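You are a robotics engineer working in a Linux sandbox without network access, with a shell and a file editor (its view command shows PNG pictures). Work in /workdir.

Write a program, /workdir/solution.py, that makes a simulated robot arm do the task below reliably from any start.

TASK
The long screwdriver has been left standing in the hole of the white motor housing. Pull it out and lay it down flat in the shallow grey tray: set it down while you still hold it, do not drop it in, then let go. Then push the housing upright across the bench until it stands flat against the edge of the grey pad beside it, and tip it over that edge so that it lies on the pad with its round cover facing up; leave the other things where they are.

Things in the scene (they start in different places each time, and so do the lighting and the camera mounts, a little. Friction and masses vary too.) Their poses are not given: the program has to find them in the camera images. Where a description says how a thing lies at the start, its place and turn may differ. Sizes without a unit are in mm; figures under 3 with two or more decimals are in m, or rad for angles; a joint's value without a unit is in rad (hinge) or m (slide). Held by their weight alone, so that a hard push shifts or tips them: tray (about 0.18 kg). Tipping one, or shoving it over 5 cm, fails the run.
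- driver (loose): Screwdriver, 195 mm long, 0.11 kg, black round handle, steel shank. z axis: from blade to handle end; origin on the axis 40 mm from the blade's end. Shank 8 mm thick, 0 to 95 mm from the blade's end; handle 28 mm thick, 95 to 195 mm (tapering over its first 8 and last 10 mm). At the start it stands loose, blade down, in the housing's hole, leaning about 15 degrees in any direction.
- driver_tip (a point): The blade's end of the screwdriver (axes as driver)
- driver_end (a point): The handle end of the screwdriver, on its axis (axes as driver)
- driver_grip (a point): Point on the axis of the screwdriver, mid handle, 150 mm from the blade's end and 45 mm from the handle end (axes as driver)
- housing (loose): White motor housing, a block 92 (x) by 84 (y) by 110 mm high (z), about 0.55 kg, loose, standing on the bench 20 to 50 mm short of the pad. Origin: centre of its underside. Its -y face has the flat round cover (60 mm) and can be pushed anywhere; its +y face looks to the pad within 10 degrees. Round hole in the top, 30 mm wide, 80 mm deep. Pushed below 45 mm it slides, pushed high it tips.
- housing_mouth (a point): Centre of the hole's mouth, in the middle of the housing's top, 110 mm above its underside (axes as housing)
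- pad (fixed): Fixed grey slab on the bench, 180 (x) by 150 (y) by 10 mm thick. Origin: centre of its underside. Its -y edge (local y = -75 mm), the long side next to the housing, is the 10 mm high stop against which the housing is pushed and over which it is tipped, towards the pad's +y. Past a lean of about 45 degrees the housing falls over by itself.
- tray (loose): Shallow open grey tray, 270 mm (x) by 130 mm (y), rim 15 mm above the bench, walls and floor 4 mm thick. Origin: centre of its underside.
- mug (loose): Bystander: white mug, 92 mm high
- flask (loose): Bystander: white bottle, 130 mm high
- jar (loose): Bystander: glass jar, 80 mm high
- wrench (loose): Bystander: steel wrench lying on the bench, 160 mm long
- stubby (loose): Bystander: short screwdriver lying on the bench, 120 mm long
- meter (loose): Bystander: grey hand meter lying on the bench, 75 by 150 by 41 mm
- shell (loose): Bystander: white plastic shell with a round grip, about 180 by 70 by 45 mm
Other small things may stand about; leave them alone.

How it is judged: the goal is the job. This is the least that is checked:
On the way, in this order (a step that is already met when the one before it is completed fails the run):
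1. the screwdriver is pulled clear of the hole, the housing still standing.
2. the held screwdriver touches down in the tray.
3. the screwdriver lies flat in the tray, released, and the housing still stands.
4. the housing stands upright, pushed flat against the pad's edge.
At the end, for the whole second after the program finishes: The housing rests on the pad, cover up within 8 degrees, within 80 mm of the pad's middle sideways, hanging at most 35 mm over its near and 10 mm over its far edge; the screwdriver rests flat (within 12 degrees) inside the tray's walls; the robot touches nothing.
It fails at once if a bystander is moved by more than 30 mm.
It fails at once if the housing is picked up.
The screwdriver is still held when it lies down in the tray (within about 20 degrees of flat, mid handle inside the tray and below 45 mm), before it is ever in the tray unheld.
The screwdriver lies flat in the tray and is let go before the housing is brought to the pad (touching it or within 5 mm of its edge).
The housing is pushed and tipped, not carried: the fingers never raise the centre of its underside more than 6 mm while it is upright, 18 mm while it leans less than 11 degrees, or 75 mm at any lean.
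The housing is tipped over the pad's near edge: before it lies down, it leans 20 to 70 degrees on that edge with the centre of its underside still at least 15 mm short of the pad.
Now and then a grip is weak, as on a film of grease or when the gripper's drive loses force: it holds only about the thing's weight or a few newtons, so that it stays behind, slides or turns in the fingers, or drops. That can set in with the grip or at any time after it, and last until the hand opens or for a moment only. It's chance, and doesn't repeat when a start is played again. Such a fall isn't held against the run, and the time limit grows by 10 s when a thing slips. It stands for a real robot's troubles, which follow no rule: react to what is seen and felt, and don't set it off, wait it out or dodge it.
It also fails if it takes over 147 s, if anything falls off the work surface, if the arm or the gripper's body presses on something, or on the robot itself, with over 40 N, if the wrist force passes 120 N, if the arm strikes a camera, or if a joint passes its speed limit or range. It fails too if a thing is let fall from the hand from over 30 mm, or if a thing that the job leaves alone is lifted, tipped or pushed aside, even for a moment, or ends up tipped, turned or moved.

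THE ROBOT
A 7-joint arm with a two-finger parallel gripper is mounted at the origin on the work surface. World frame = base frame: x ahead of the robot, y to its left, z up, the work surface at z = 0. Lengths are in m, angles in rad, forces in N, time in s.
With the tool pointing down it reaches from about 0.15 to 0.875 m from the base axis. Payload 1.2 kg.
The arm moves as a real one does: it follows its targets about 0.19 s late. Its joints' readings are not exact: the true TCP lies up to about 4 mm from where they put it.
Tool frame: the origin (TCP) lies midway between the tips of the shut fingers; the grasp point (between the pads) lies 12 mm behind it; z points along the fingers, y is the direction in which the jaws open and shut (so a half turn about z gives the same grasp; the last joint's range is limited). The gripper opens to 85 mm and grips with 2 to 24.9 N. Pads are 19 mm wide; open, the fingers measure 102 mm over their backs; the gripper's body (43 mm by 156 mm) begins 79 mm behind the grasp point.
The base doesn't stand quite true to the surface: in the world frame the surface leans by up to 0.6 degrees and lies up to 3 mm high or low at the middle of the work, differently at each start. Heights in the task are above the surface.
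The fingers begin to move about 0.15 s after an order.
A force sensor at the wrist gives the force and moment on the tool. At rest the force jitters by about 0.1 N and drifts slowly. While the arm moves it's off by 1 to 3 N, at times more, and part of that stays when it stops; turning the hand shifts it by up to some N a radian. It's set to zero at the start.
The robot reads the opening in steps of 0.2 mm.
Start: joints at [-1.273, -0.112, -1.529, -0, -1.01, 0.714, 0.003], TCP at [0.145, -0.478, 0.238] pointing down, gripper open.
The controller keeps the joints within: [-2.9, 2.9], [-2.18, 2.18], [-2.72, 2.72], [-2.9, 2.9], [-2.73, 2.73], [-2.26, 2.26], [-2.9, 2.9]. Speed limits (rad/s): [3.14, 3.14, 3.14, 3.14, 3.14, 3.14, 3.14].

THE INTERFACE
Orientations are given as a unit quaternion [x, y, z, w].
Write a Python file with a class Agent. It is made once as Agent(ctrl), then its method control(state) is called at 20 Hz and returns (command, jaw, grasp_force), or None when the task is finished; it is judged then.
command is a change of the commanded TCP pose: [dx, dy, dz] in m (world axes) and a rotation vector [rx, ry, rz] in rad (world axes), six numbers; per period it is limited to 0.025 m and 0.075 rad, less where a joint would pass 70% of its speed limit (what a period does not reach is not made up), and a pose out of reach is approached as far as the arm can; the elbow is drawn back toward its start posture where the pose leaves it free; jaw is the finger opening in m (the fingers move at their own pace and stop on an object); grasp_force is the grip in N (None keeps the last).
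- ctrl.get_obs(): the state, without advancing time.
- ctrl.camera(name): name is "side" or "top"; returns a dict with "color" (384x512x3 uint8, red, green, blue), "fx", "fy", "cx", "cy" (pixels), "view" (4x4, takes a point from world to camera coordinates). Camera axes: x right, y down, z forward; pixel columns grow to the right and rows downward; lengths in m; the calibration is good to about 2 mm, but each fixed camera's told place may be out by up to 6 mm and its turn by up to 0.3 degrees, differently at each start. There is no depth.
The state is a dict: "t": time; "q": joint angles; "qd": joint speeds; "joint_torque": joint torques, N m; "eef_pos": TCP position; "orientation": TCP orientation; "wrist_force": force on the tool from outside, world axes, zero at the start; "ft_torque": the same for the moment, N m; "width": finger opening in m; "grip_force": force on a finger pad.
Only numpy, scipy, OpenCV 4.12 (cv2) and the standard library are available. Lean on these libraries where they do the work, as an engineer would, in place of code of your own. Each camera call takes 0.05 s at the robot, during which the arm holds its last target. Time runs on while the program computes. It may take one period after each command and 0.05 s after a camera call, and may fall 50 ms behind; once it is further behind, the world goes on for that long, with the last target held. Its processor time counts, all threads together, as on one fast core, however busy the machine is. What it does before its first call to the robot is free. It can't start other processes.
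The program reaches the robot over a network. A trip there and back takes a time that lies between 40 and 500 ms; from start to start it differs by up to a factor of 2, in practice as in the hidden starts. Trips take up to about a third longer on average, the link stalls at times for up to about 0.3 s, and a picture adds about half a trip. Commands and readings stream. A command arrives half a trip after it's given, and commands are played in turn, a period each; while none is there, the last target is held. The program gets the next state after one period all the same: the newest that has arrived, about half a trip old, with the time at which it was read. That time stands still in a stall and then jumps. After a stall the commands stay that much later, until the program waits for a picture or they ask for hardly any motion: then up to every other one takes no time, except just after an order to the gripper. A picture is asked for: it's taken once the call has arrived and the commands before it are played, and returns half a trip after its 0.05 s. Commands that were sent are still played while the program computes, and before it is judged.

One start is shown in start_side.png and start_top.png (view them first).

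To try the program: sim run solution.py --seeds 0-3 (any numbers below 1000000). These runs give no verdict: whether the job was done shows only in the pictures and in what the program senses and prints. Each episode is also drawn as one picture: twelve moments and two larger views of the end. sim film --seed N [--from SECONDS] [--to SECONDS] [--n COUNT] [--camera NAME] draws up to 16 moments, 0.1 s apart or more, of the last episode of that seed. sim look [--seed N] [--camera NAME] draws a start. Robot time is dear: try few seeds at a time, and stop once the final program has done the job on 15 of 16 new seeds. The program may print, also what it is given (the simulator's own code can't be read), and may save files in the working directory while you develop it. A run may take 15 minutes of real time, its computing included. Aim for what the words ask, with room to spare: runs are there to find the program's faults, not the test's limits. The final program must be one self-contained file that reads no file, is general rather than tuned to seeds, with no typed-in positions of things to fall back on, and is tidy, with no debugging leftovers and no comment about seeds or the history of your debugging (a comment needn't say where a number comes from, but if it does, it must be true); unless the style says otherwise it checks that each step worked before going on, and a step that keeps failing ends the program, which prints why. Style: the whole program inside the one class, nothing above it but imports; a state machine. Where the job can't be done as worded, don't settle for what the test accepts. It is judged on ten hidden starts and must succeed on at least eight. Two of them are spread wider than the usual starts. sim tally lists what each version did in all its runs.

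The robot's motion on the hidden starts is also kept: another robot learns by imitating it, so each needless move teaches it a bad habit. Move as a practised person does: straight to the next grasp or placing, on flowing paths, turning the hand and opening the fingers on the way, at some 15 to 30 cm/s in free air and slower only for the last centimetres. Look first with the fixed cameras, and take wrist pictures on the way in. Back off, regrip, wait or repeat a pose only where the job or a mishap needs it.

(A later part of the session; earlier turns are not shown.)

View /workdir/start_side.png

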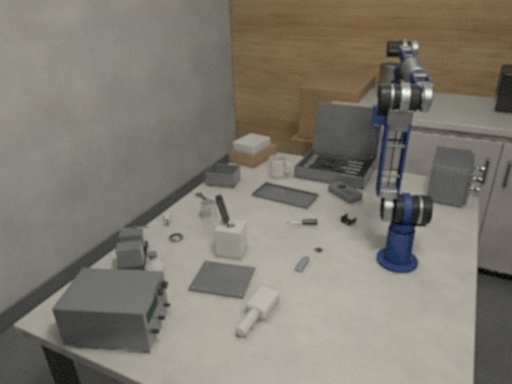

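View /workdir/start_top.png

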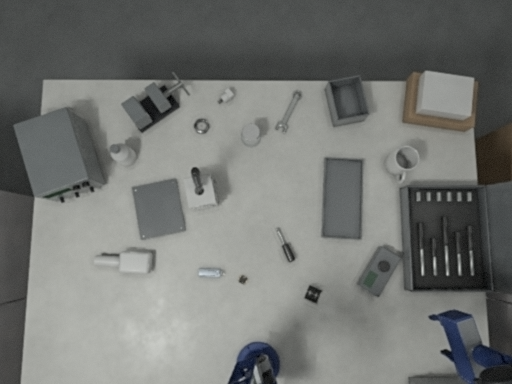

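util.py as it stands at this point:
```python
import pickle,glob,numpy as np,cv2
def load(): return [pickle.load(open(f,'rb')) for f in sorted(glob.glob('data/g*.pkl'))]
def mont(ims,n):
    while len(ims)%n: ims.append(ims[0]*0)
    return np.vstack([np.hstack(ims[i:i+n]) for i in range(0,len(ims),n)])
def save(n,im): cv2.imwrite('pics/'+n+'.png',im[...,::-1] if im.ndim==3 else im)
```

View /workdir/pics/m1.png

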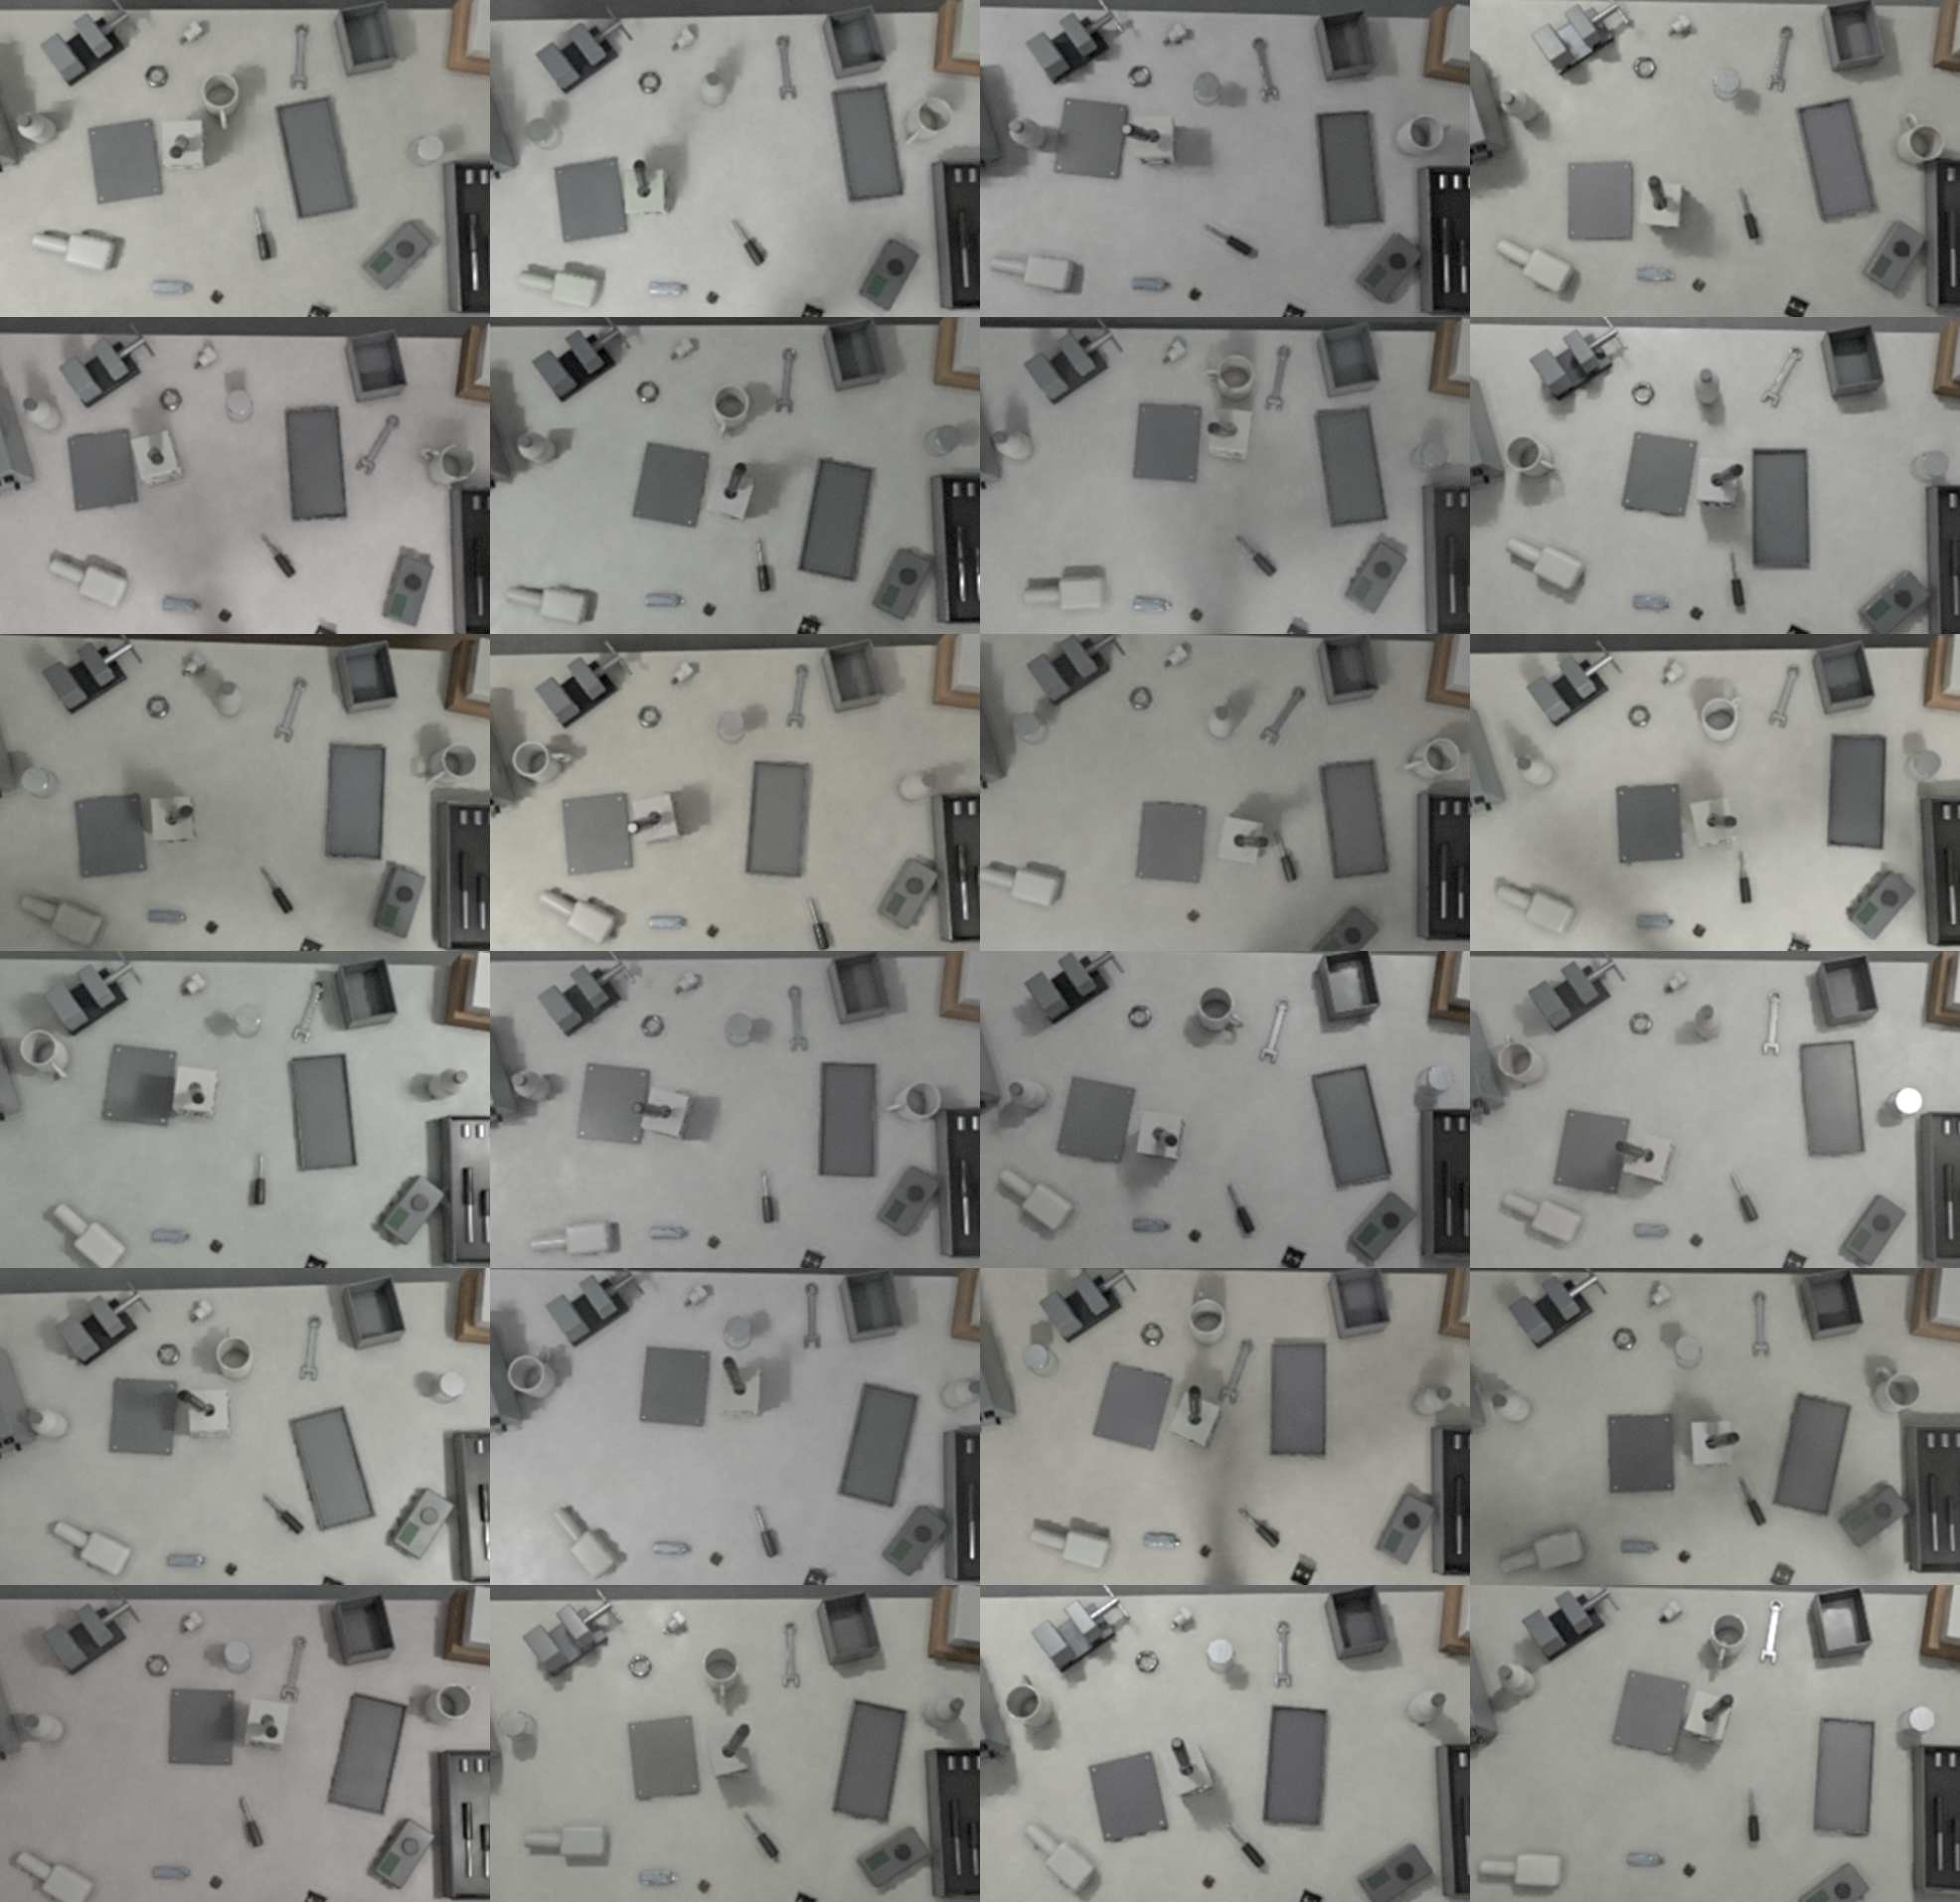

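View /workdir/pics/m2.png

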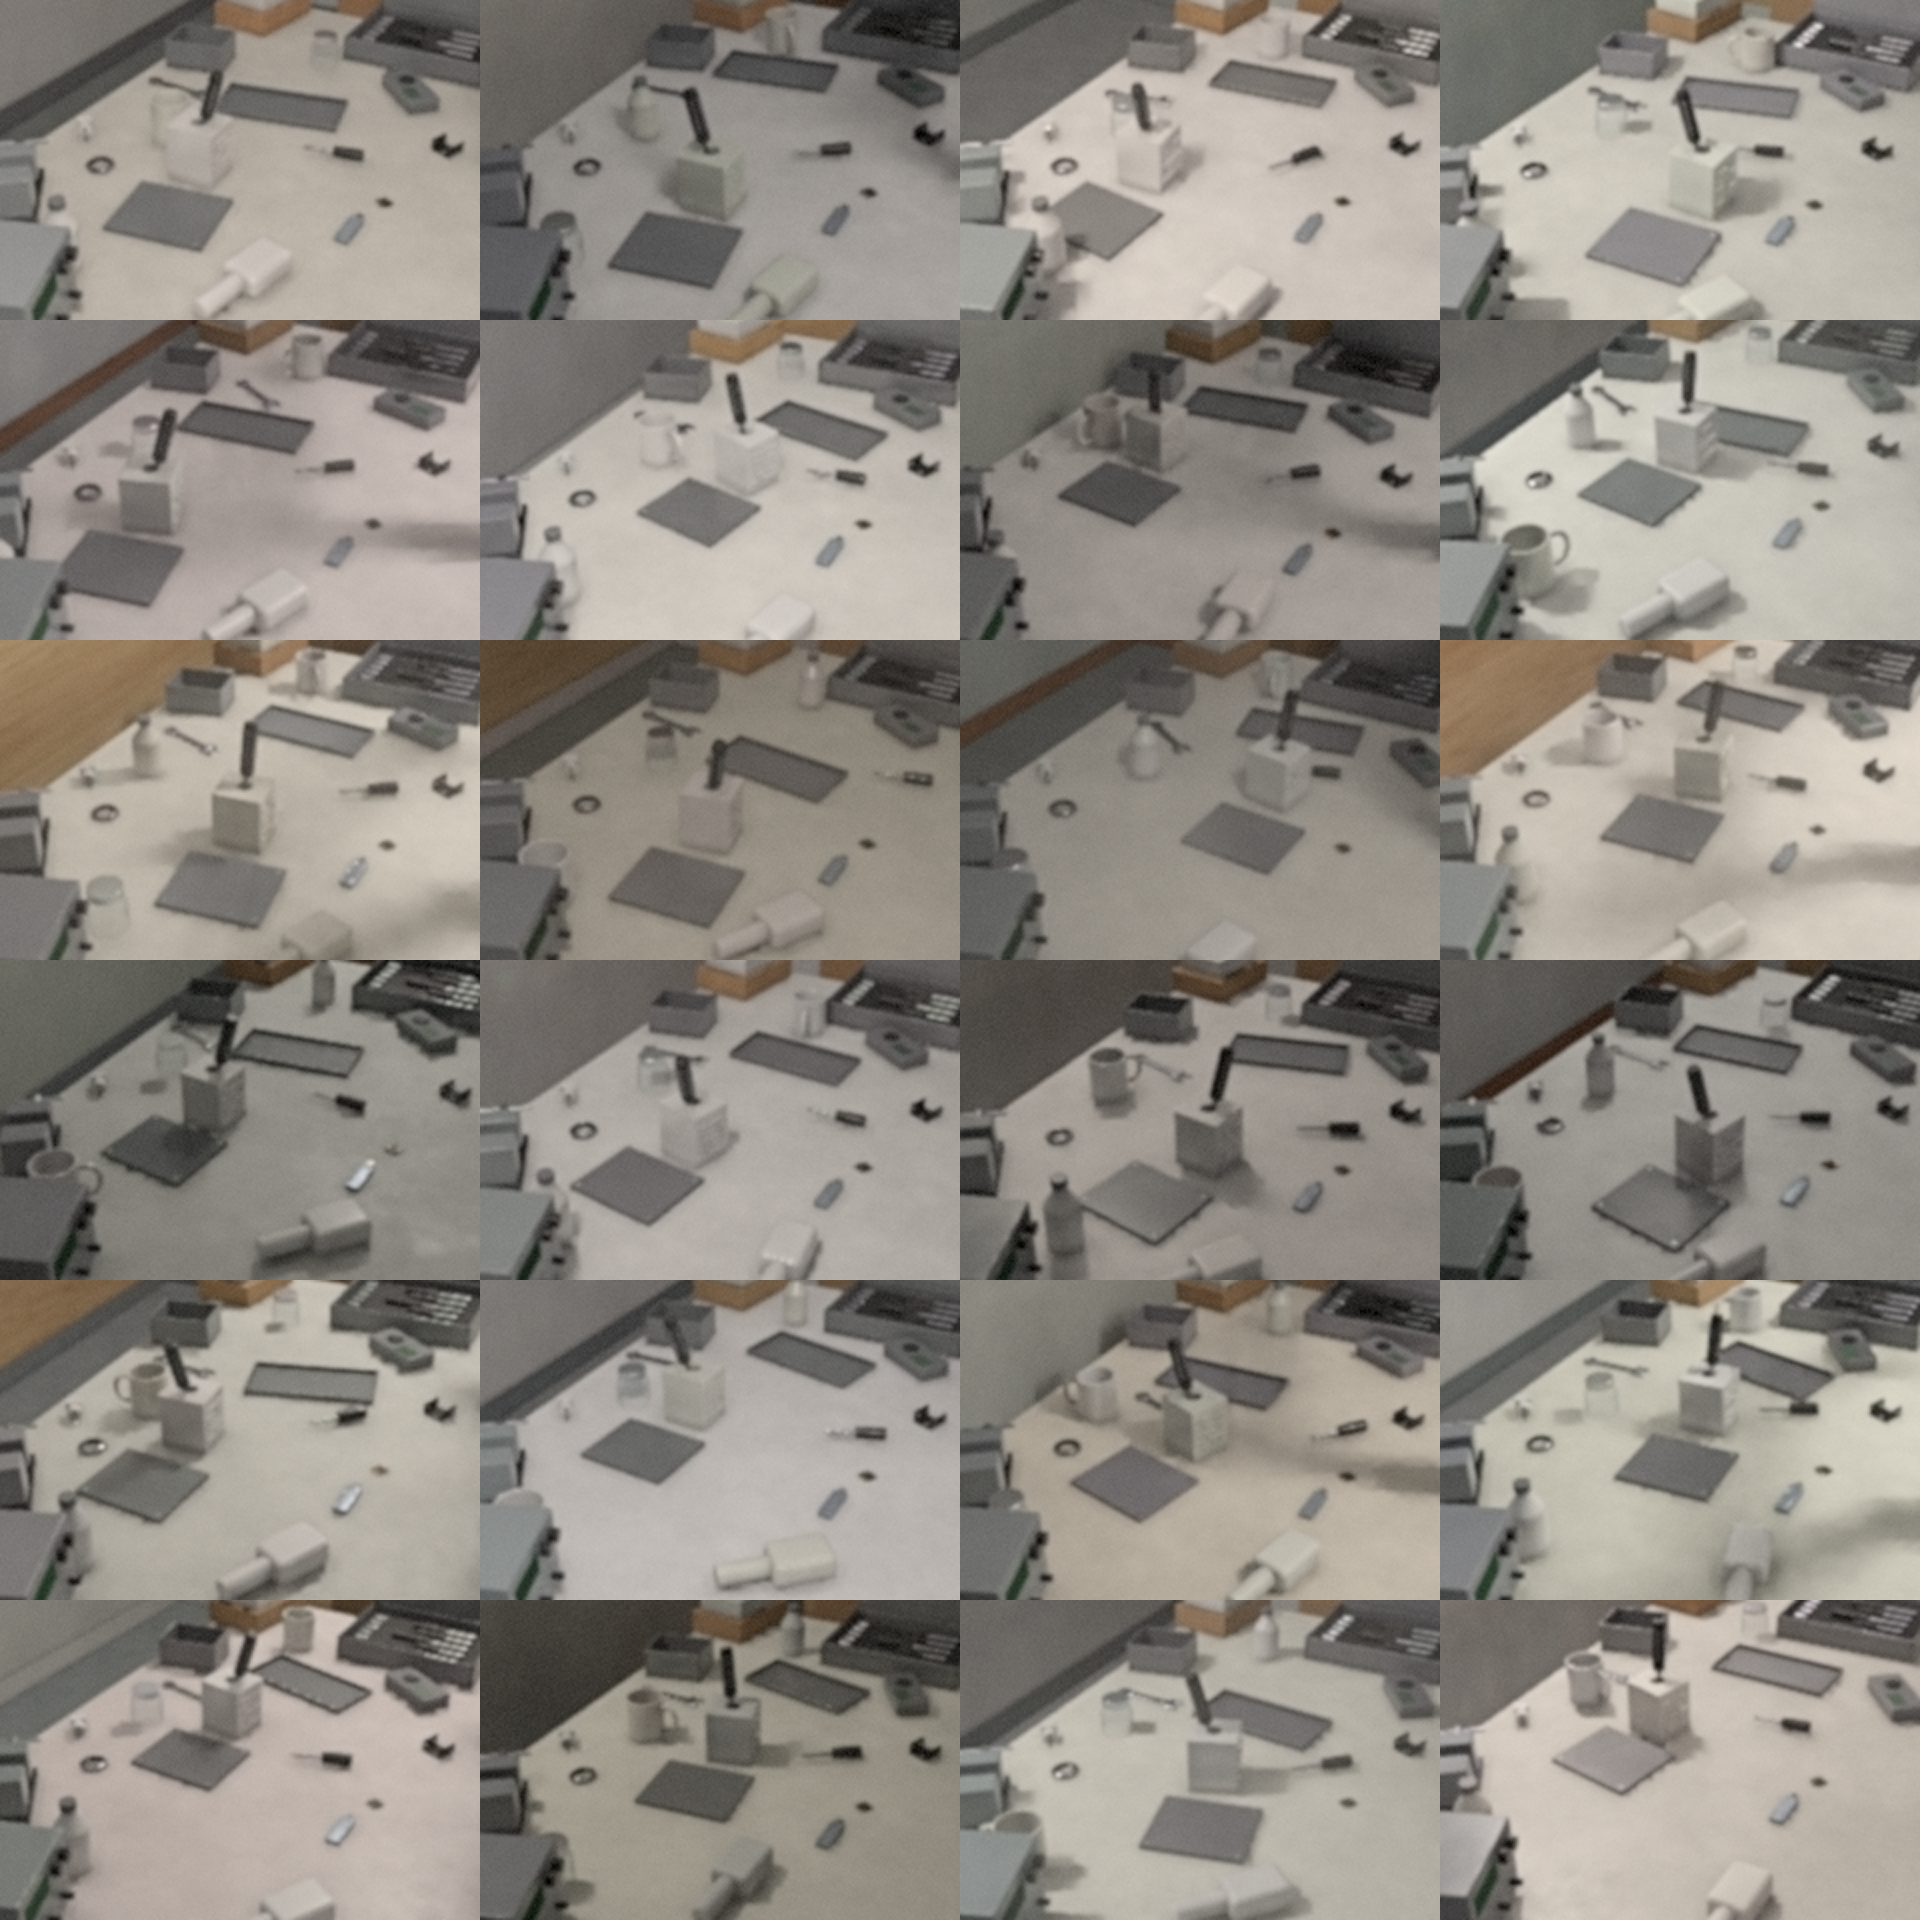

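```bash
cd /workdir; mkdir -p logs; cat > explore.py <<'E'
import numpy as np, pickle
from scipy.spatial.transform import Rotation as R
class Agent:
    def __init__(s, ctrl):
        s.c=ctrl; s.g=None; s.log=[]; s.pics=[]
    def move(s,p,r,T,jaw):
        n=int(T*20); p0=s.p.copy(); rv=(r*s.r.inv()).as_rotvec(); u0=0
        for i in range(1,n+1):
            x=i/n; u=x**3*(10-15*x+6*x*x)
            d=np.r_[(np.array(p)-p0)*(u-u0),rv*(u-u0)]; u0=u
            s.p=s.p+d[:3]; s.r=R.from_rotvec(d[3:])*s.r
            yield d,jaw,20
        for i in range(14): yield np.zeros(6),jaw,20
        s.pics.append((s.st,s.c.camera('top'),s.c.camera('side')))
        print(np.round(s.st['q'],2),np.round((s.st['eef_pos']-s.p)*1e3,1),np.round((R.from_quat(s.st['orientation'])*s.r.inv()).as_rotvec(),3),np.round(s.st['wrist_force'],2),np.round(s.st['ft_torque'],3))
    def run(s):
        D=R.from_euler('y',180,degrees=True)
        E=lambda a,*v:R.from_euler(a,v if len(v)>1 else v[0],degrees=True)
        yield from s.move([.48,.1,.32],E('yz',-70,10)*D,3.5,.085)
        yield from s.move([.42,.2,.3],E('yz',-85,-10)*D,2,.085)
        yield from s.move([.62,-.25,.2],E('yz',25,0)*D,3.5,.028)
        yield from s.move([.5,.1,.3],E('zx',90,25)*D,3,.05)
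        yield from s.move([.3,.5,.35],E('zx',0,80)*D,3,.0)
        pickle.dump((s.log,s.pics),open('logs/explore.pkl','wb'))
    def control(s, st):
        s.st=st
        if s.g is None:
            s.p=st['eef_pos'].copy(); s.r=R.from_quat(st['orientation']); s.g=s.run()
        o=next(s.g,None)
        s.log.append((st,s.p.copy(),s.r.as_quat(),o))
        return o
E
sim run explore.py --seeds 0
```

```text
seed 0: ran (26.49 s)
  peaks (forces smoothed over 0.04 s; joint_speed as a share of its limit): {'wrist_N': 1.37, 'joint_speed': 0.69}
  printed:
    [ 0.45 -1.2  -2.43 -0.4  -0.95 -0.2   0.41] [-5.5 -9.6  2.5] [ 0.009  0.004 -0.017] [-3.1  -2.58 -4.48] [-0.077  0.614 -0.105]
    [ 1.51 -0.84 -2.62 -1.46 -0.91  0.76  1.81] [-5.4 -7.4  1.4] [ 0.012 -0.001 -0.008] [-0.36 -2.75 -4.56] [ 0.165  0.618 -0.089]
    [-0.3   0.67 -0.73 -0.16 -0.92  1.21 -0.35] [-6.1 -5.4  4.2] [-0.02  -0.014 -0.006] [-5.85 -2.59  1.54] [-0.068  0.013  0.006]
    [-0.18 -0.13 -1.5   0.46 -1.05  0.77 -1.62] [-7.1 -6.5  2.8] [ 0.011 -0.006 -0.021] [-3.72 -9.3  -2.51] [-0.518  0.138 -0.057]
    [ 0.27 -0.53 -2.28  1.43 -1.02  0.24 -0.12] [-6.2 -6.5  2.8] [-0.015  0.013 -0.016] [-5.83 -4.05  2.84] [-0.404  0.09   0.196]
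seed 0 drawn, picture: /workdir/pics/film_25_0.png
1 run
```

View /workdir/pics/film_25_0.png

```bash
cd /workdir; python3 -c "
from util import *
from scipy.spatial.transform import Rotation as R
np.set_printoptions(precision=3,suppress=True,linewidth=200)
L,P=pickle.load(open('logs/explore.pkl','rb'))
for st,p,r,o in L[:400:4]:
    print('%.2f'%st['t'],np.round(p*1e3),np.round((st['eef_pos']-p)*1e3,1),st['q'].round(2),st['wrist_force'].round(1),st['ft_torque'].round(2),round(st['width'],4))
ims=[]
for st,t,s in P:
  for c in (t,s):
    x=c['view']@np.r_[st['eef_pos'],1]; u=(c['fx']*x[0]/x[2]+c['cx'],c['fy']*x[1]/x[2]+c['cy'])
    im=cv2.resize(cv2.getRectSubPix(c['color'],(161,161),u),None,fx=3,fy=3,interpolation=cv2.INTER_CUBIC); cv2.circle(im,(241,241),2,(255,0,0),-1); ims.append(im)
save('m1',mont(ims,4))
"
```

View /workdir/pics/m1.png

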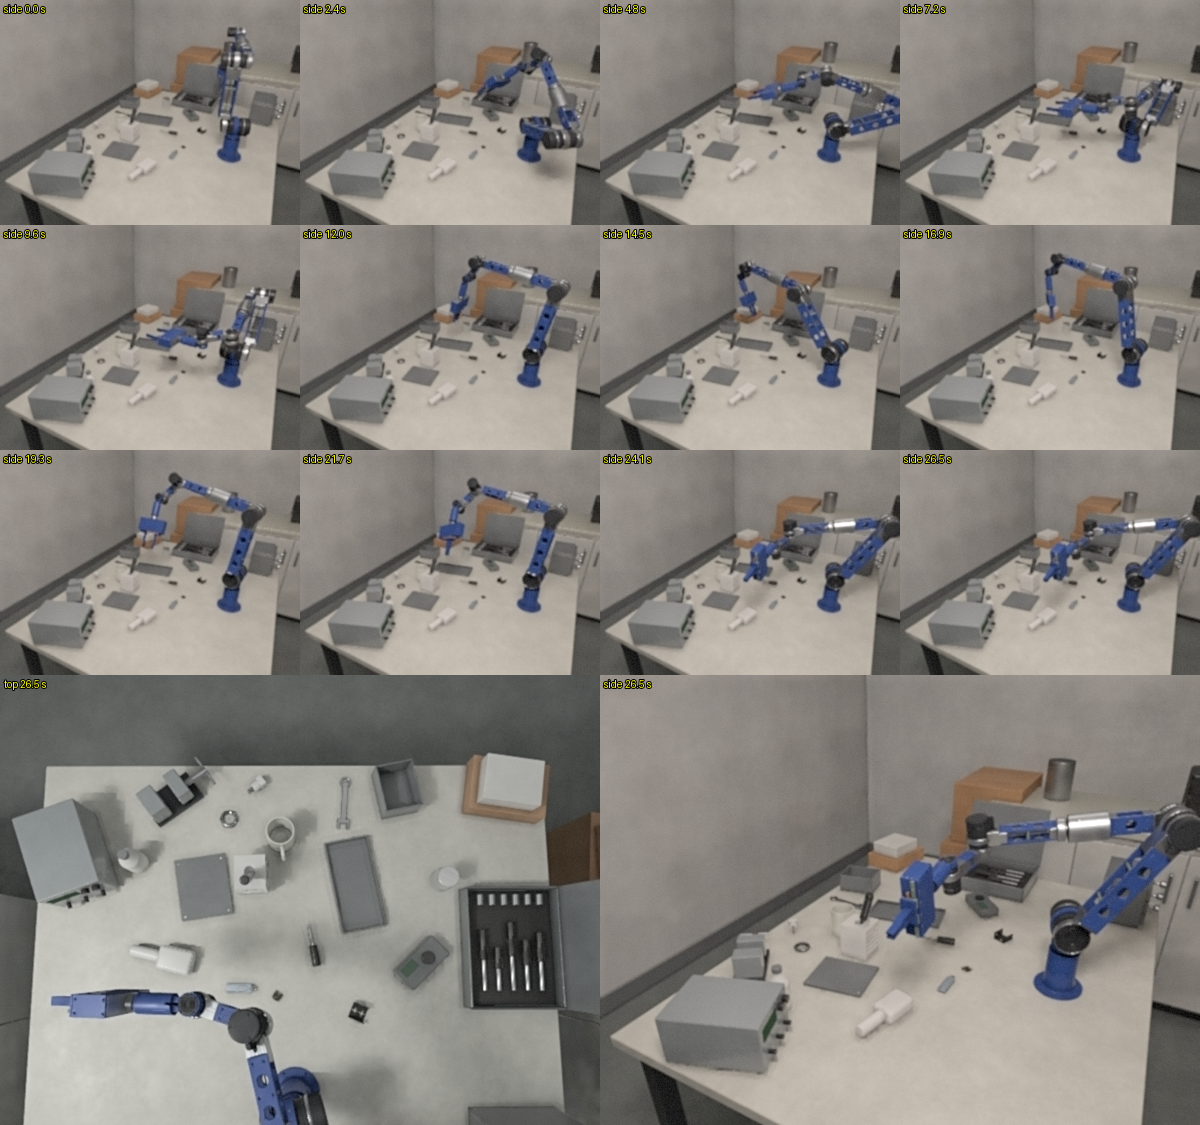

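```text
0.00 [ 147. -475.  234.] [-0. -0. -0.] [-1.27 -0.11 -1.53  0.   -1.02  0.71  0.  ] [0. 0. 0.] [-0.   -0.   -0.01] 0.0846
0.00 [ 148. -473.  234.] [-1.1 -1.9 -0.3] [-1.27 -0.11 -1.53  0.   -1.02  0.71  0.  ] [0. 0. 0.] [-0.   -0.   -0.01] 0.0846
0.19 [ 153. -465.  235.] [-5.8 -9.9 -1.5] [-1.27 -0.11 -1.53  0.   -1.02  0.71  0.  ] [ 0.   0.2 -0. ] [-0.  0. -0.] 0.0846
0.38 [ 163. -448.  238.] [-15.9 -27.2  -4.1] [-1.27 -0.11 -1.53  0.   -1.02  0.71  0.  ] [-0.1  0.  -0.2] [0.01 0.01 0.02] 0.0846
0.60 [ 179. -420.  242.] [-31.6 -55.8  -5.6] [-1.27 -0.11 -1.53  0.   -1.01  0.71  0.  ] [-0.3 -0.2 -0.2] [ 0.   -0.01 -0.  ] 0.0846
0.80 [ 201. -381.  248.] [-51.6 -89.2  -8.3] [-1.27 -0.14 -1.55  0.01 -1.02  0.7  -0.01] [-0.6  0.2 -0.2] [ 0.01  0.01 -0.  ] 0.0846
0.98 [ 229. -333.  255.] [ -74.2 -123.8  -13.1] [-1.27 -0.19 -1.59  0.03 -1.02  0.68 -0.03] [-1.  -0.4 -0.8] [0.   0.05 0.  ] 0.0846
1.18 [ 261. -278.  263.] [ -90.  -152.2  -17.4] [-1.26 -0.27 -1.66  0.08 -1.04  0.64 -0.07] [-0.3 -0.5 -0.4] [0.02 0.07 0.01] 0.0846
1.40 [ 296. -218.  272.] [-104.9 -174.2  -20.5] [-1.24 -0.4  -1.75  0.14 -1.07  0.59 -0.13] [-0.8  1.4 -1. ] [0.11 0.12 0.01] 0.0846
1.60 [ 331. -157.  282.] [-114.7 -191.6  -23.1] [-1.23 -0.55 -1.85  0.21 -1.1   0.54 -0.19] [-1.4  0.9 -0.8] [ 0.08  0.18 -0.02] 0.0846
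1.80 [366. -97. 290.] [-118.7 -198.6  -24.4] [-1.21 -0.71 -1.95  0.31 -1.14  0.49 -0.27] [-2.4  0.6 -1.5] [ 0.11  0.26 -0.01] 0.0846
2.00 [398. -42. 299.] [-117.6 -197.7  -24.7] [-1.18 -0.89 -2.06  0.41 -1.18  0.43 -0.34] [-2.2 -0.7 -1.6] [ 0.09  0.33 -0.03] 0.0846
2.20 [426.   6. 306.] [-109.8 -185.3  -22.2] [-1.13 -1.06 -2.16  0.51 -1.21  0.37 -0.4 ] [-3.7 -0.8 -2.2] [ 0.11  0.42 -0.05] 0.0846
2.40 [448.  45. 312.] [ -96.6 -165.3  -20. ] [-1.   -1.2  -2.24  0.57 -1.23  0.28 -0.41] [-2.8 -1.  -3.4] [ 0.08  0.47 -0.05] 0.0846
2.60 [464.  73. 316.] [ -79.9 -138.3  -16.7] [-0.73 -1.26 -2.29  0.52 -1.23  0.1  -0.34] [-3.3 -2.  -3.3] [ 0.05  0.53 -0.06] 0.0846
2.80 [474.  90. 319.] [ -62.8 -108.6  -15. ] [-0.34 -1.23 -2.3   0.31 -1.26 -0.16 -0.17] [-1.8 -1.9 -4.2] [ 0.01  0.54 -0.08] 0.0846
2.99 [479.  98. 320.] [-48.7 -79.2 -15. ] [ 0.07 -1.18 -2.3  -0.02 -1.26 -0.32  0.13] [-3.1 -4.  -3.8] [-0.09  0.59 -0.12] 0.0846
3.20 [480. 100. 320.] [-29.1 -47.2  -5.6] [ 0.33 -1.2  -2.36 -0.28 -1.15 -0.28  0.35] [-3.  -2.8 -4.1] [-0.04  0.59 -0.07] 0.0846
3.40 [480. 100. 320.] [-16.8 -25.6  -0.8] [ 0.42 -1.2  -2.4  -0.37 -1.05 -0.24  0.41] [-3.  -2.8 -3.9] [-0.07  0.62 -0.09] 0.0846
3.58 [480. 100. 320.] [-10.5 -15.3   2.1] [ 0.45 -1.2  -2.42 -0.4  -1.   -0.22  0.42] [-2.6 -2.8 -4.5] [-0.08  0.62 -0.09] 0.0846
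3.80 [480. 100. 320.] [ -6.6 -10.6   3.3] [ 0.45 -1.2  -2.43 -0.41 -0.97 -0.21  0.42] [-2.5 -2.9 -4.4] [-0.08  0.63 -0.09] 0.0846
4.00 [480. 100. 320.] [-5.5 -9.6  2.5] [ 0.45 -1.2  -2.43 -0.4  -0.95 -0.2   0.41] [-3.1 -2.6 -4.5] [-0.08  0.61 -0.11] 0.0846
5.52 [479. 102. 320.] [ -4.2 -11.3   2.9] [ 0.43 -1.21 -2.44 -0.38 -0.93 -0.18  0.39] [-2.8 -3.  -4.2] [-0.06  0.62 -0.1 ] 0.0846
5.72 [475. 108. 318.] [ -0.5 -17.3   4.2] [ 0.44 -1.21 -2.44 -0.38 -0.93 -0.18  0.39] [-2.6 -2.9 -4.2] [-0.08  0.62 -0.1 ] 0.0846
5.92 [468. 120. 316.] [  6.5 -29.    6.5] [ 0.44 -1.21 -2.44 -0.38 -0.92 -0.18  0.39] [-2.3 -2.8 -4.1] [-0.07  0.61 -0.11] 0.0846
6.12 [458. 136. 313.] [ 15.9 -44.9   9.5] [ 0.46 -1.23 -2.45 -0.42 -0.9  -0.14  0.43] [-2.5 -2.8 -4.4] [-0.07  0.61 -0.11] 0.0846
6.33 [447. 155. 309.] [ 23.9 -58.7  11.4] [ 0.56 -1.3  -2.52 -0.57 -0.8   0.    0.57] [-2.5 -3.1 -4. ] [-0.05  0.63 -0.11] 0.0846
6.52 [437. 172. 306.] [ 29.3 -67.2  12.4] [ 0.7  -1.38 -2.6  -0.76 -0.7   0.19  0.75] [-2.8 -3.4 -4.6] [-0.06  0.63 -0.11] 0.0846
6.73 [428. 187. 303.] [ 28.5 -64.6  10.2] [ 0.93 -1.43 -2.68 -1.02 -0.65  0.4   1.  ] [-2.  -3.1 -4.3] [-0.01  0.64 -0.1 ] 0.0846
6.92 [422. 196. 301.] [ 22.7 -52.4   7.1] [ 1.18 -1.35 -2.71 -1.23 -0.75  0.5   1.25] [-2.8 -2.9 -4.1] [ 0.    0.66 -0.15] 0.0846
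7.13 [420. 200. 300.] [ 13.4 -35.8   4. ] [ 1.34 -1.21 -2.71 -1.37 -0.8   0.62  1.47] [-1.6 -2.4 -3.7] [ 0.09  0.63 -0.11] 0.0846
7.32 [420. 200. 300.] [  4.9 -20.7   0.3] [ 1.42 -1.08 -2.69 -1.43 -0.81  0.7   1.61] [ 0.  -2.1 -4.5] [ 0.12  0.63 -0.05] 0.0846
7.53 [420. 200. 300.] [-2.7 -6.6 -2.1] [ 1.47 -0.95 -2.66 -1.45 -0.82  0.77  1.73] [-0.5 -2.1 -4.5] [ 0.14  0.63 -0.07] 0.0846
7.72 [420. 200. 300.] [-5.7 -2.5 -2.7] [ 1.49 -0.88 -2.64 -1.46 -0.85  0.78  1.78] [-0.9 -2.2 -4.8] [ 0.14  0.63 -0.06] 0.0846
7.92 [420. 200. 300.] [-5.8 -6.  -0.3] [ 1.5  -0.85 -2.63 -1.46 -0.89  0.77  1.8 ] [-0.5 -2.1 -4. ] [ 0.16  0.6  -0.08] 0.0846
9.45 [420. 200. 300.] [-5.4 -9.3  2.7] [ 1.54 -0.8  -2.6  -1.45 -1.01  0.69  1.83] [-0.4 -2.6 -4.5] [ 0.16  0.61 -0.1 ] 0.0846
9.68 [422. 196. 299.] [-6.9 -5.7  3.4] [ 1.54 -0.8  -2.6  -1.45 -1.01  0.69  1.83] [-0.4 -2.6 -4.4] [ 0.15  0.6  -0.1 ] 0.0846
9.89 [426. 186. 297.] [-11.3   4.    5.6] [ 1.54 -0.8  -2.6  -1.45 -1.01  0.69  1.83] [-0.7 -2.8 -4.3] [ 0.17  0.61 -0.1 ] 0.0846
10.08 [434. 169. 293.] [-19.   21.4   9.4] [ 1.54 -0.79 -2.6  -1.45 -1.02  0.68  1.84] [-0.4 -2.3 -4.4] [ 0.17  0.61 -0.08] 0.0737
10.28 [445. 143. 287.] [-29.5  45.4  14.2] [ 1.54 -0.79 -2.59 -1.44 -1.05  0.65  1.83] [-0.5 -2.6 -4.5] [ 0.16  0.64 -0.1 ] 0.0481
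10.49 [461. 109. 280.] [-40.9  71.   19.9] [ 1.53 -0.82 -2.59 -1.41 -1.08  0.6   1.79] [-0.7 -2.8 -4.6] [ 0.17  0.62 -0.09] 0.0287
10.69 [479.  68. 271.] [-51.7  95.3  25.3] [ 1.48 -0.88 -2.57 -1.36 -1.12  0.52  1.71] [-0.5 -2.5 -3.7] [ 0.15  0.61 -0.08] 0.028
10.89 [499.  23. 261.] [-61.5 116.7  30.3] [ 1.38 -0.94 -2.53 -1.27 -1.14  0.42  1.57] [-1.2 -2.7 -4.2] [ 0.14  0.6  -0.08] 0.028
11.08 [520. -25. 250.] [-70.6 129.7  31.6] [ 1.19 -0.96 -2.45 -1.11 -1.15  0.29  1.38] [-2.1 -2.4 -5.2] [ 0.13  0.6  -0.06] 0.028
11.29 [541. -73. 239.] [-78.5 135.5  30.4] [ 0.84 -0.9  -2.3  -0.83 -1.14  0.12  1.04] [-3.7 -2.9 -4. ] [ 0.09  0.56 -0.1 ] 0.028
11.49 [ 561. -118.  229.] [-84.5 138.5  30.5] [ 0.45 -0.75 -2.11 -0.48 -1.14  0.03  0.62] [-4.5 -1.6 -4.8] [ 0.11  0.52 -0.07] 0.028
11.69 [ 579. -159.  220.] [-81.8 136.7  31.2] [ 0.13 -0.54 -1.92 -0.21 -1.14  0.09  0.25] [-5.  -3.2 -1.7] [ 0.06  0.41 -0.09] 0.028
11.89 [ 595. -193.  213.] [-74.  124.9  31.7] [-0.07 -0.32 -1.72 -0.08 -1.12  0.25  0.03] [-4.7 -3.4 -2.6] [ 0.01  0.35 -0.08] 0.028
12.07 [ 606. -219.  207.] [-66.8 111.1  30.1] [-0.16 -0.12 -1.54 -0.04 -1.11  0.4  -0.09] [-5.1 -2.6 -1.4] [-0.02  0.27 -0.05] 0.028
12.29 [ 614. -236.  203.] [-53.   81.7  24.2] [-0.23  0.12 -1.3  -0.05 -1.09  0.61 -0.18] [-5.8 -2.1 -0.5] [-0.04  0.2  -0.06] 0.028
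12.49 [ 618. -246.  201.] [-39.8  55.   18.3] [-0.27  0.31 -1.11 -0.07 -1.07  0.78 -0.24] [-6.2 -1.4  0.6] [-0.06  0.12 -0.02] 0.028
12.69 [ 620. -250.  200.] [-28.7  30.   12.4] [-0.29  0.47 -0.95 -0.11 -1.04  0.94 -0.29] [-6.2 -2.8  1. ] [-0.08  0.06 -0.01] 0.028
12.89 [ 620. -250.  200.] [-20.   10.3   7.6] [-0.3   0.58 -0.83 -0.13 -1.    1.06 -0.32] [-6.1 -2.8  1.4] [-0.07  0.02 -0.01] 0.028
13.09 [ 620. -250.  200.] [-14.7  -1.7   4.8] [-0.31  0.64 -0.76 -0.15 -0.98  1.14 -0.35] [-5.5 -2.3  1.7] [-0.09  0.02 -0.01] 0.028
13.29 [ 620. -250.  200.] [-10.3  -6.5   3.6] [-0.31  0.67 -0.73 -0.16 -0.95  1.18 -0.35] [-5.9 -2.6  1.7] [-0.1   0.   -0.01] 0.028
13.48 [ 620. -250.  200.] [-7.8 -6.3  3.6] [-0.31  0.67 -0.73 -0.16 -0.93  1.2  -0.35] [-6.4 -2.2  1.8] [-0.06  0.01 -0.02] 0.028
15.04 [ 620. -250.  200.] [-7.  -6.8  2.8] [-0.31  0.67 -0.75 -0.16 -0.89  1.23 -0.35] [-5.9 -2.5  1.7] [-0.07  0.01 -0.01] 0.028
15.22 [ 618. -245.  201.] [ -5.5 -11.    1.6] [-0.31  0.67 -0.75 -0.16 -0.89  1.23 -0.35] [-5.9 -2.4  2.2] [-0.07  0.01 -0.02] 0.028
15.43 [ 614. -234.  205.] [ -1.6 -22.5  -1.6] [-0.31  0.67 -0.75 -0.16 -0.89  1.23 -0.35] [-5.9 -2.4  1.9] [-0.07  0.01 -0.02] 0.028
15.62 [ 608. -214.  210.] [  5.2 -42.4  -7.5] [-0.31  0.66 -0.76 -0.16 -0.89  1.23 -0.35] [-5.4 -2.3  1.8] [-0.06  0.01 -0.  ] 0.0389
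15.83 [ 598. -185.  219.] [ 13.3 -68.8 -14.8] [-0.31  0.65 -0.77 -0.16 -0.88  1.23 -0.36] [-5.5 -2.5  1.9] [-0.09  0.   -0.02] 0.0498
16.04 [ 585. -149.  229.] [ 22.1 -97.  -22.2] [-0.3   0.61 -0.81 -0.15 -0.89  1.2  -0.39] [-5.4 -3.6  1.9] [-0.09  0.01 -0.  ] 0.05
16.23 [ 571. -108.  241.] [  31.  -121.4  -29.1] [-0.29  0.55 -0.87 -0.12 -0.9   1.16 -0.44] [-5.6 -3.5  1.4] [-0.11  0.03 -0.01] 0.05
16.40 [556. -64. 253.] [  38.9 -141.4  -34.8] [-0.27  0.48 -0.95 -0.09 -0.91  1.11 -0.52] [-7.1 -4.6  1.8] [-0.14  0.06  0.  ] 0.05
16.64 [542. -21. 265.] [  40.2 -142.   -34.9] [-0.25  0.36 -1.06 -0.03 -0.93  1.03 -0.66] [-6.6 -4.6  1.6] [-0.18  0.12 -0.01] 0.05
16.84 [528.  18. 276.] [  41.5 -144.8  -35.5] [-0.23  0.26 -1.15  0.02 -0.95  0.97 -0.79] [-5.5 -5.7  0.8] [-0.23  0.13 -0.02] 0.05
17.03 [517.  50. 286.] [  39.  -139.1  -34. ] [-0.22  0.17 -1.24  0.09 -0.97  0.91 -0.92] [-6.8 -6.8  1.6] [-0.26  0.17 -0.03] 0.05
17.24 [509.  75. 293.] [  31.5 -121.7  -28.5] [-0.21  0.07 -1.32  0.17 -0.99  0.86 -1.1 ] [-6.  -8.1  0. ] [-0.35  0.19 -0.01] 0.05
17.44 [503.  91. 297.] [ 22.7 -96.6 -21.6] [-0.2  -0.01 -1.38  0.25 -1.01  0.82 -1.25] [-5.8 -8.7 -1.9] [-0.4   0.18 -0.04] 0.05
17.62 [501.  98. 299.] [ 14.  -71.6 -14.6] [-0.19 -0.06 -1.43  0.31 -1.02  0.8  -1.37] [-4.8 -7.8 -2. ] [-0.43  0.17 -0.02] 0.05
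17.83 [500. 100. 300.] [  4.2 -43.8  -6.9] [-0.18 -0.1  -1.46  0.38 -1.03  0.79 -1.49] [-4.4 -8.5 -1.6] [-0.46  0.16 -0.03] 0.05
18.04 [500. 100. 300.] [ -2.9 -23.4  -1.2] [-0.18 -0.12 -1.48  0.42 -1.04  0.78 -1.56] [-4.1 -9.1 -1.8] [-0.48  0.16 -0.03] 0.05
18.23 [500. 100. 300.] [ -5.9 -12.    1.7] [-0.18 -0.13 -1.49  0.44 -1.05  0.77 -1.6 ] [-4.2 -9.9 -2.3] [-0.49  0.15 -0.04] 0.05
18.43 [500. 100. 300.] [-6.9 -7.5  2.6] [-0.18 -0.13 -1.5   0.45 -1.05  0.77 -1.62] [-4.  -9.4 -2. ] [-0.52  0.15 -0.05] 0.05
18.62 [500. 100. 300.] [-7.  -6.5  2.8] [-0.18 -0.13 -1.5   0.46 -1.05  0.77 -1.62] [-3.7 -9.3 -2.5] [-0.52  0.14 -0.06] 0.05
20.17 [499. 102. 300.] [-6.  -8.3  2.7] [-0.18 -0.13 -1.5   0.46 -1.05  0.77 -1.62] [-3.7 -9.3 -2. ] [-0.5   0.14 -0.02] 0.05
20.37 [495. 111. 301.] [ -1.7 -17.    1.6] [-0.18 -0.13 -1.5   0.46 -1.05  0.77 -1.62] [-3.7 -9.4 -1.9] [-0.5   0.14 -0.05] 0.05
20.55 [486. 129. 304.] [  7.2 -34.9  -0.7] [-0.18 -0.13 -1.5   0.46 -1.05  0.77 -1.62] [-3.7 -9.4 -2.3] [-0.52  0.15 -0.05] 0.0484
20.77 [472. 157. 307.] [ 21.2 -62.   -3.7] [-0.18 -0.13 -1.5   0.46 -1.05  0.77 -1.62] [-3.8 -9.2 -2.1] [-0.52  0.14 -0.05] 0.0232
20.95 [453. 194. 312.] [ 36.7 -94.5  -7.3] [-0.18 -0.13 -1.5   0.47 -1.05  0.78 -1.59] [-4.  -9.3 -2.1] [-0.52  0.14 -0.05] 0.0021
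21.17 [431. 239. 317.] [  51.2 -124.   -10.1] [-0.17 -0.13 -1.5   0.5  -1.06  0.79 -1.52] [-3.6 -9.  -1.8] [-0.52  0.13 -0.01] 0.0005
21.37 [406. 288. 323.] [  63.4 -147.5  -13.3] [-0.16 -0.13 -1.52  0.55 -1.07  0.8  -1.41] [-4.7 -8.7 -1.7] [-0.53  0.13  0.01] 0.0005
21.57 [381. 337. 330.] [  71.6 -162.6  -17.1] [-0.14 -0.13 -1.55  0.63 -1.09  0.8  -1.26] [-4.7 -7.3 -2.3] [-0.56  0.11  0.04] 0.0005
21.77 [358. 384. 336.] [  74.3 -167.2  -18.1] [-0.12 -0.15 -1.6   0.73 -1.11  0.79 -1.08] [-5.3 -6.6 -0.6] [-0.54  0.11  0.09] 0.0005
21.96 [337. 426. 341.] [  72.6 -162.9  -17.8] [-0.1  -0.19 -1.68  0.84 -1.12  0.75 -0.9 ] [-5.6 -5.8 -0.8] [-0.55  0.1   0.11] 0.0005
22.17 [321. 459. 345.] [  63.7 -144.1  -15.5] [-0.07 -0.24 -1.8   0.97 -1.12  0.68 -0.71] [-6.6 -5.5 -0.7] [-0.52  0.09  0.17] 0.0005
22.37 [309. 482. 348.] [  50.9 -119.   -12.3] [-0.02 -0.3  -1.92  1.08 -1.12  0.6  -0.54] [-6.7 -3.9  0.4] [-0.51  0.09  0.19] 0.0005
22.57 [303. 495. 349.] [ 35.8 -88.5  -8.3] [ 0.04 -0.37 -2.04  1.19 -1.11  0.5  -0.39] [-6.9 -4.7  2.1] [-0.48  0.1   0.2 ] 0.0005
22.76 [300. 500. 350.] [ 21.4 -58.   -4.7] [ 0.11 -0.43 -2.14  1.28 -1.09  0.41 -0.28] [-7.  -4.4  2.7] [-0.45  0.1   0.21] 0.0005
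22.96 [300. 500. 350.] [  8.3 -32.4  -1.6] [ 0.18 -0.48 -2.21  1.35 -1.06  0.32 -0.2 ] [-7.1 -3.6  2. ] [-0.45  0.11  0.2 ] 0.0005
23.15 [300. 500. 350.] [ -0.6 -16.6   0.8] [ 0.23 -0.51 -2.25  1.4  -1.05  0.27 -0.15] [-6.1 -3.5  2.7] [-0.43  0.1   0.21] 0.0005
23.37 [300. 500. 350.] [-5.4 -8.4  2.4] [ 0.26 -0.52 -2.27  1.42 -1.03  0.24 -0.13] [-5.7 -3.7  3.3] [-0.42  0.1   0.2 ] 0.0005
23.56 [300. 500. 350.] [-6.3 -6.7  2.8] [ 0.26 -0.53 -2.28  1.43 -1.03  0.24 -0.12] [-5.7 -4.   3.1] [-0.42  0.1   0.19] 0.0005
```

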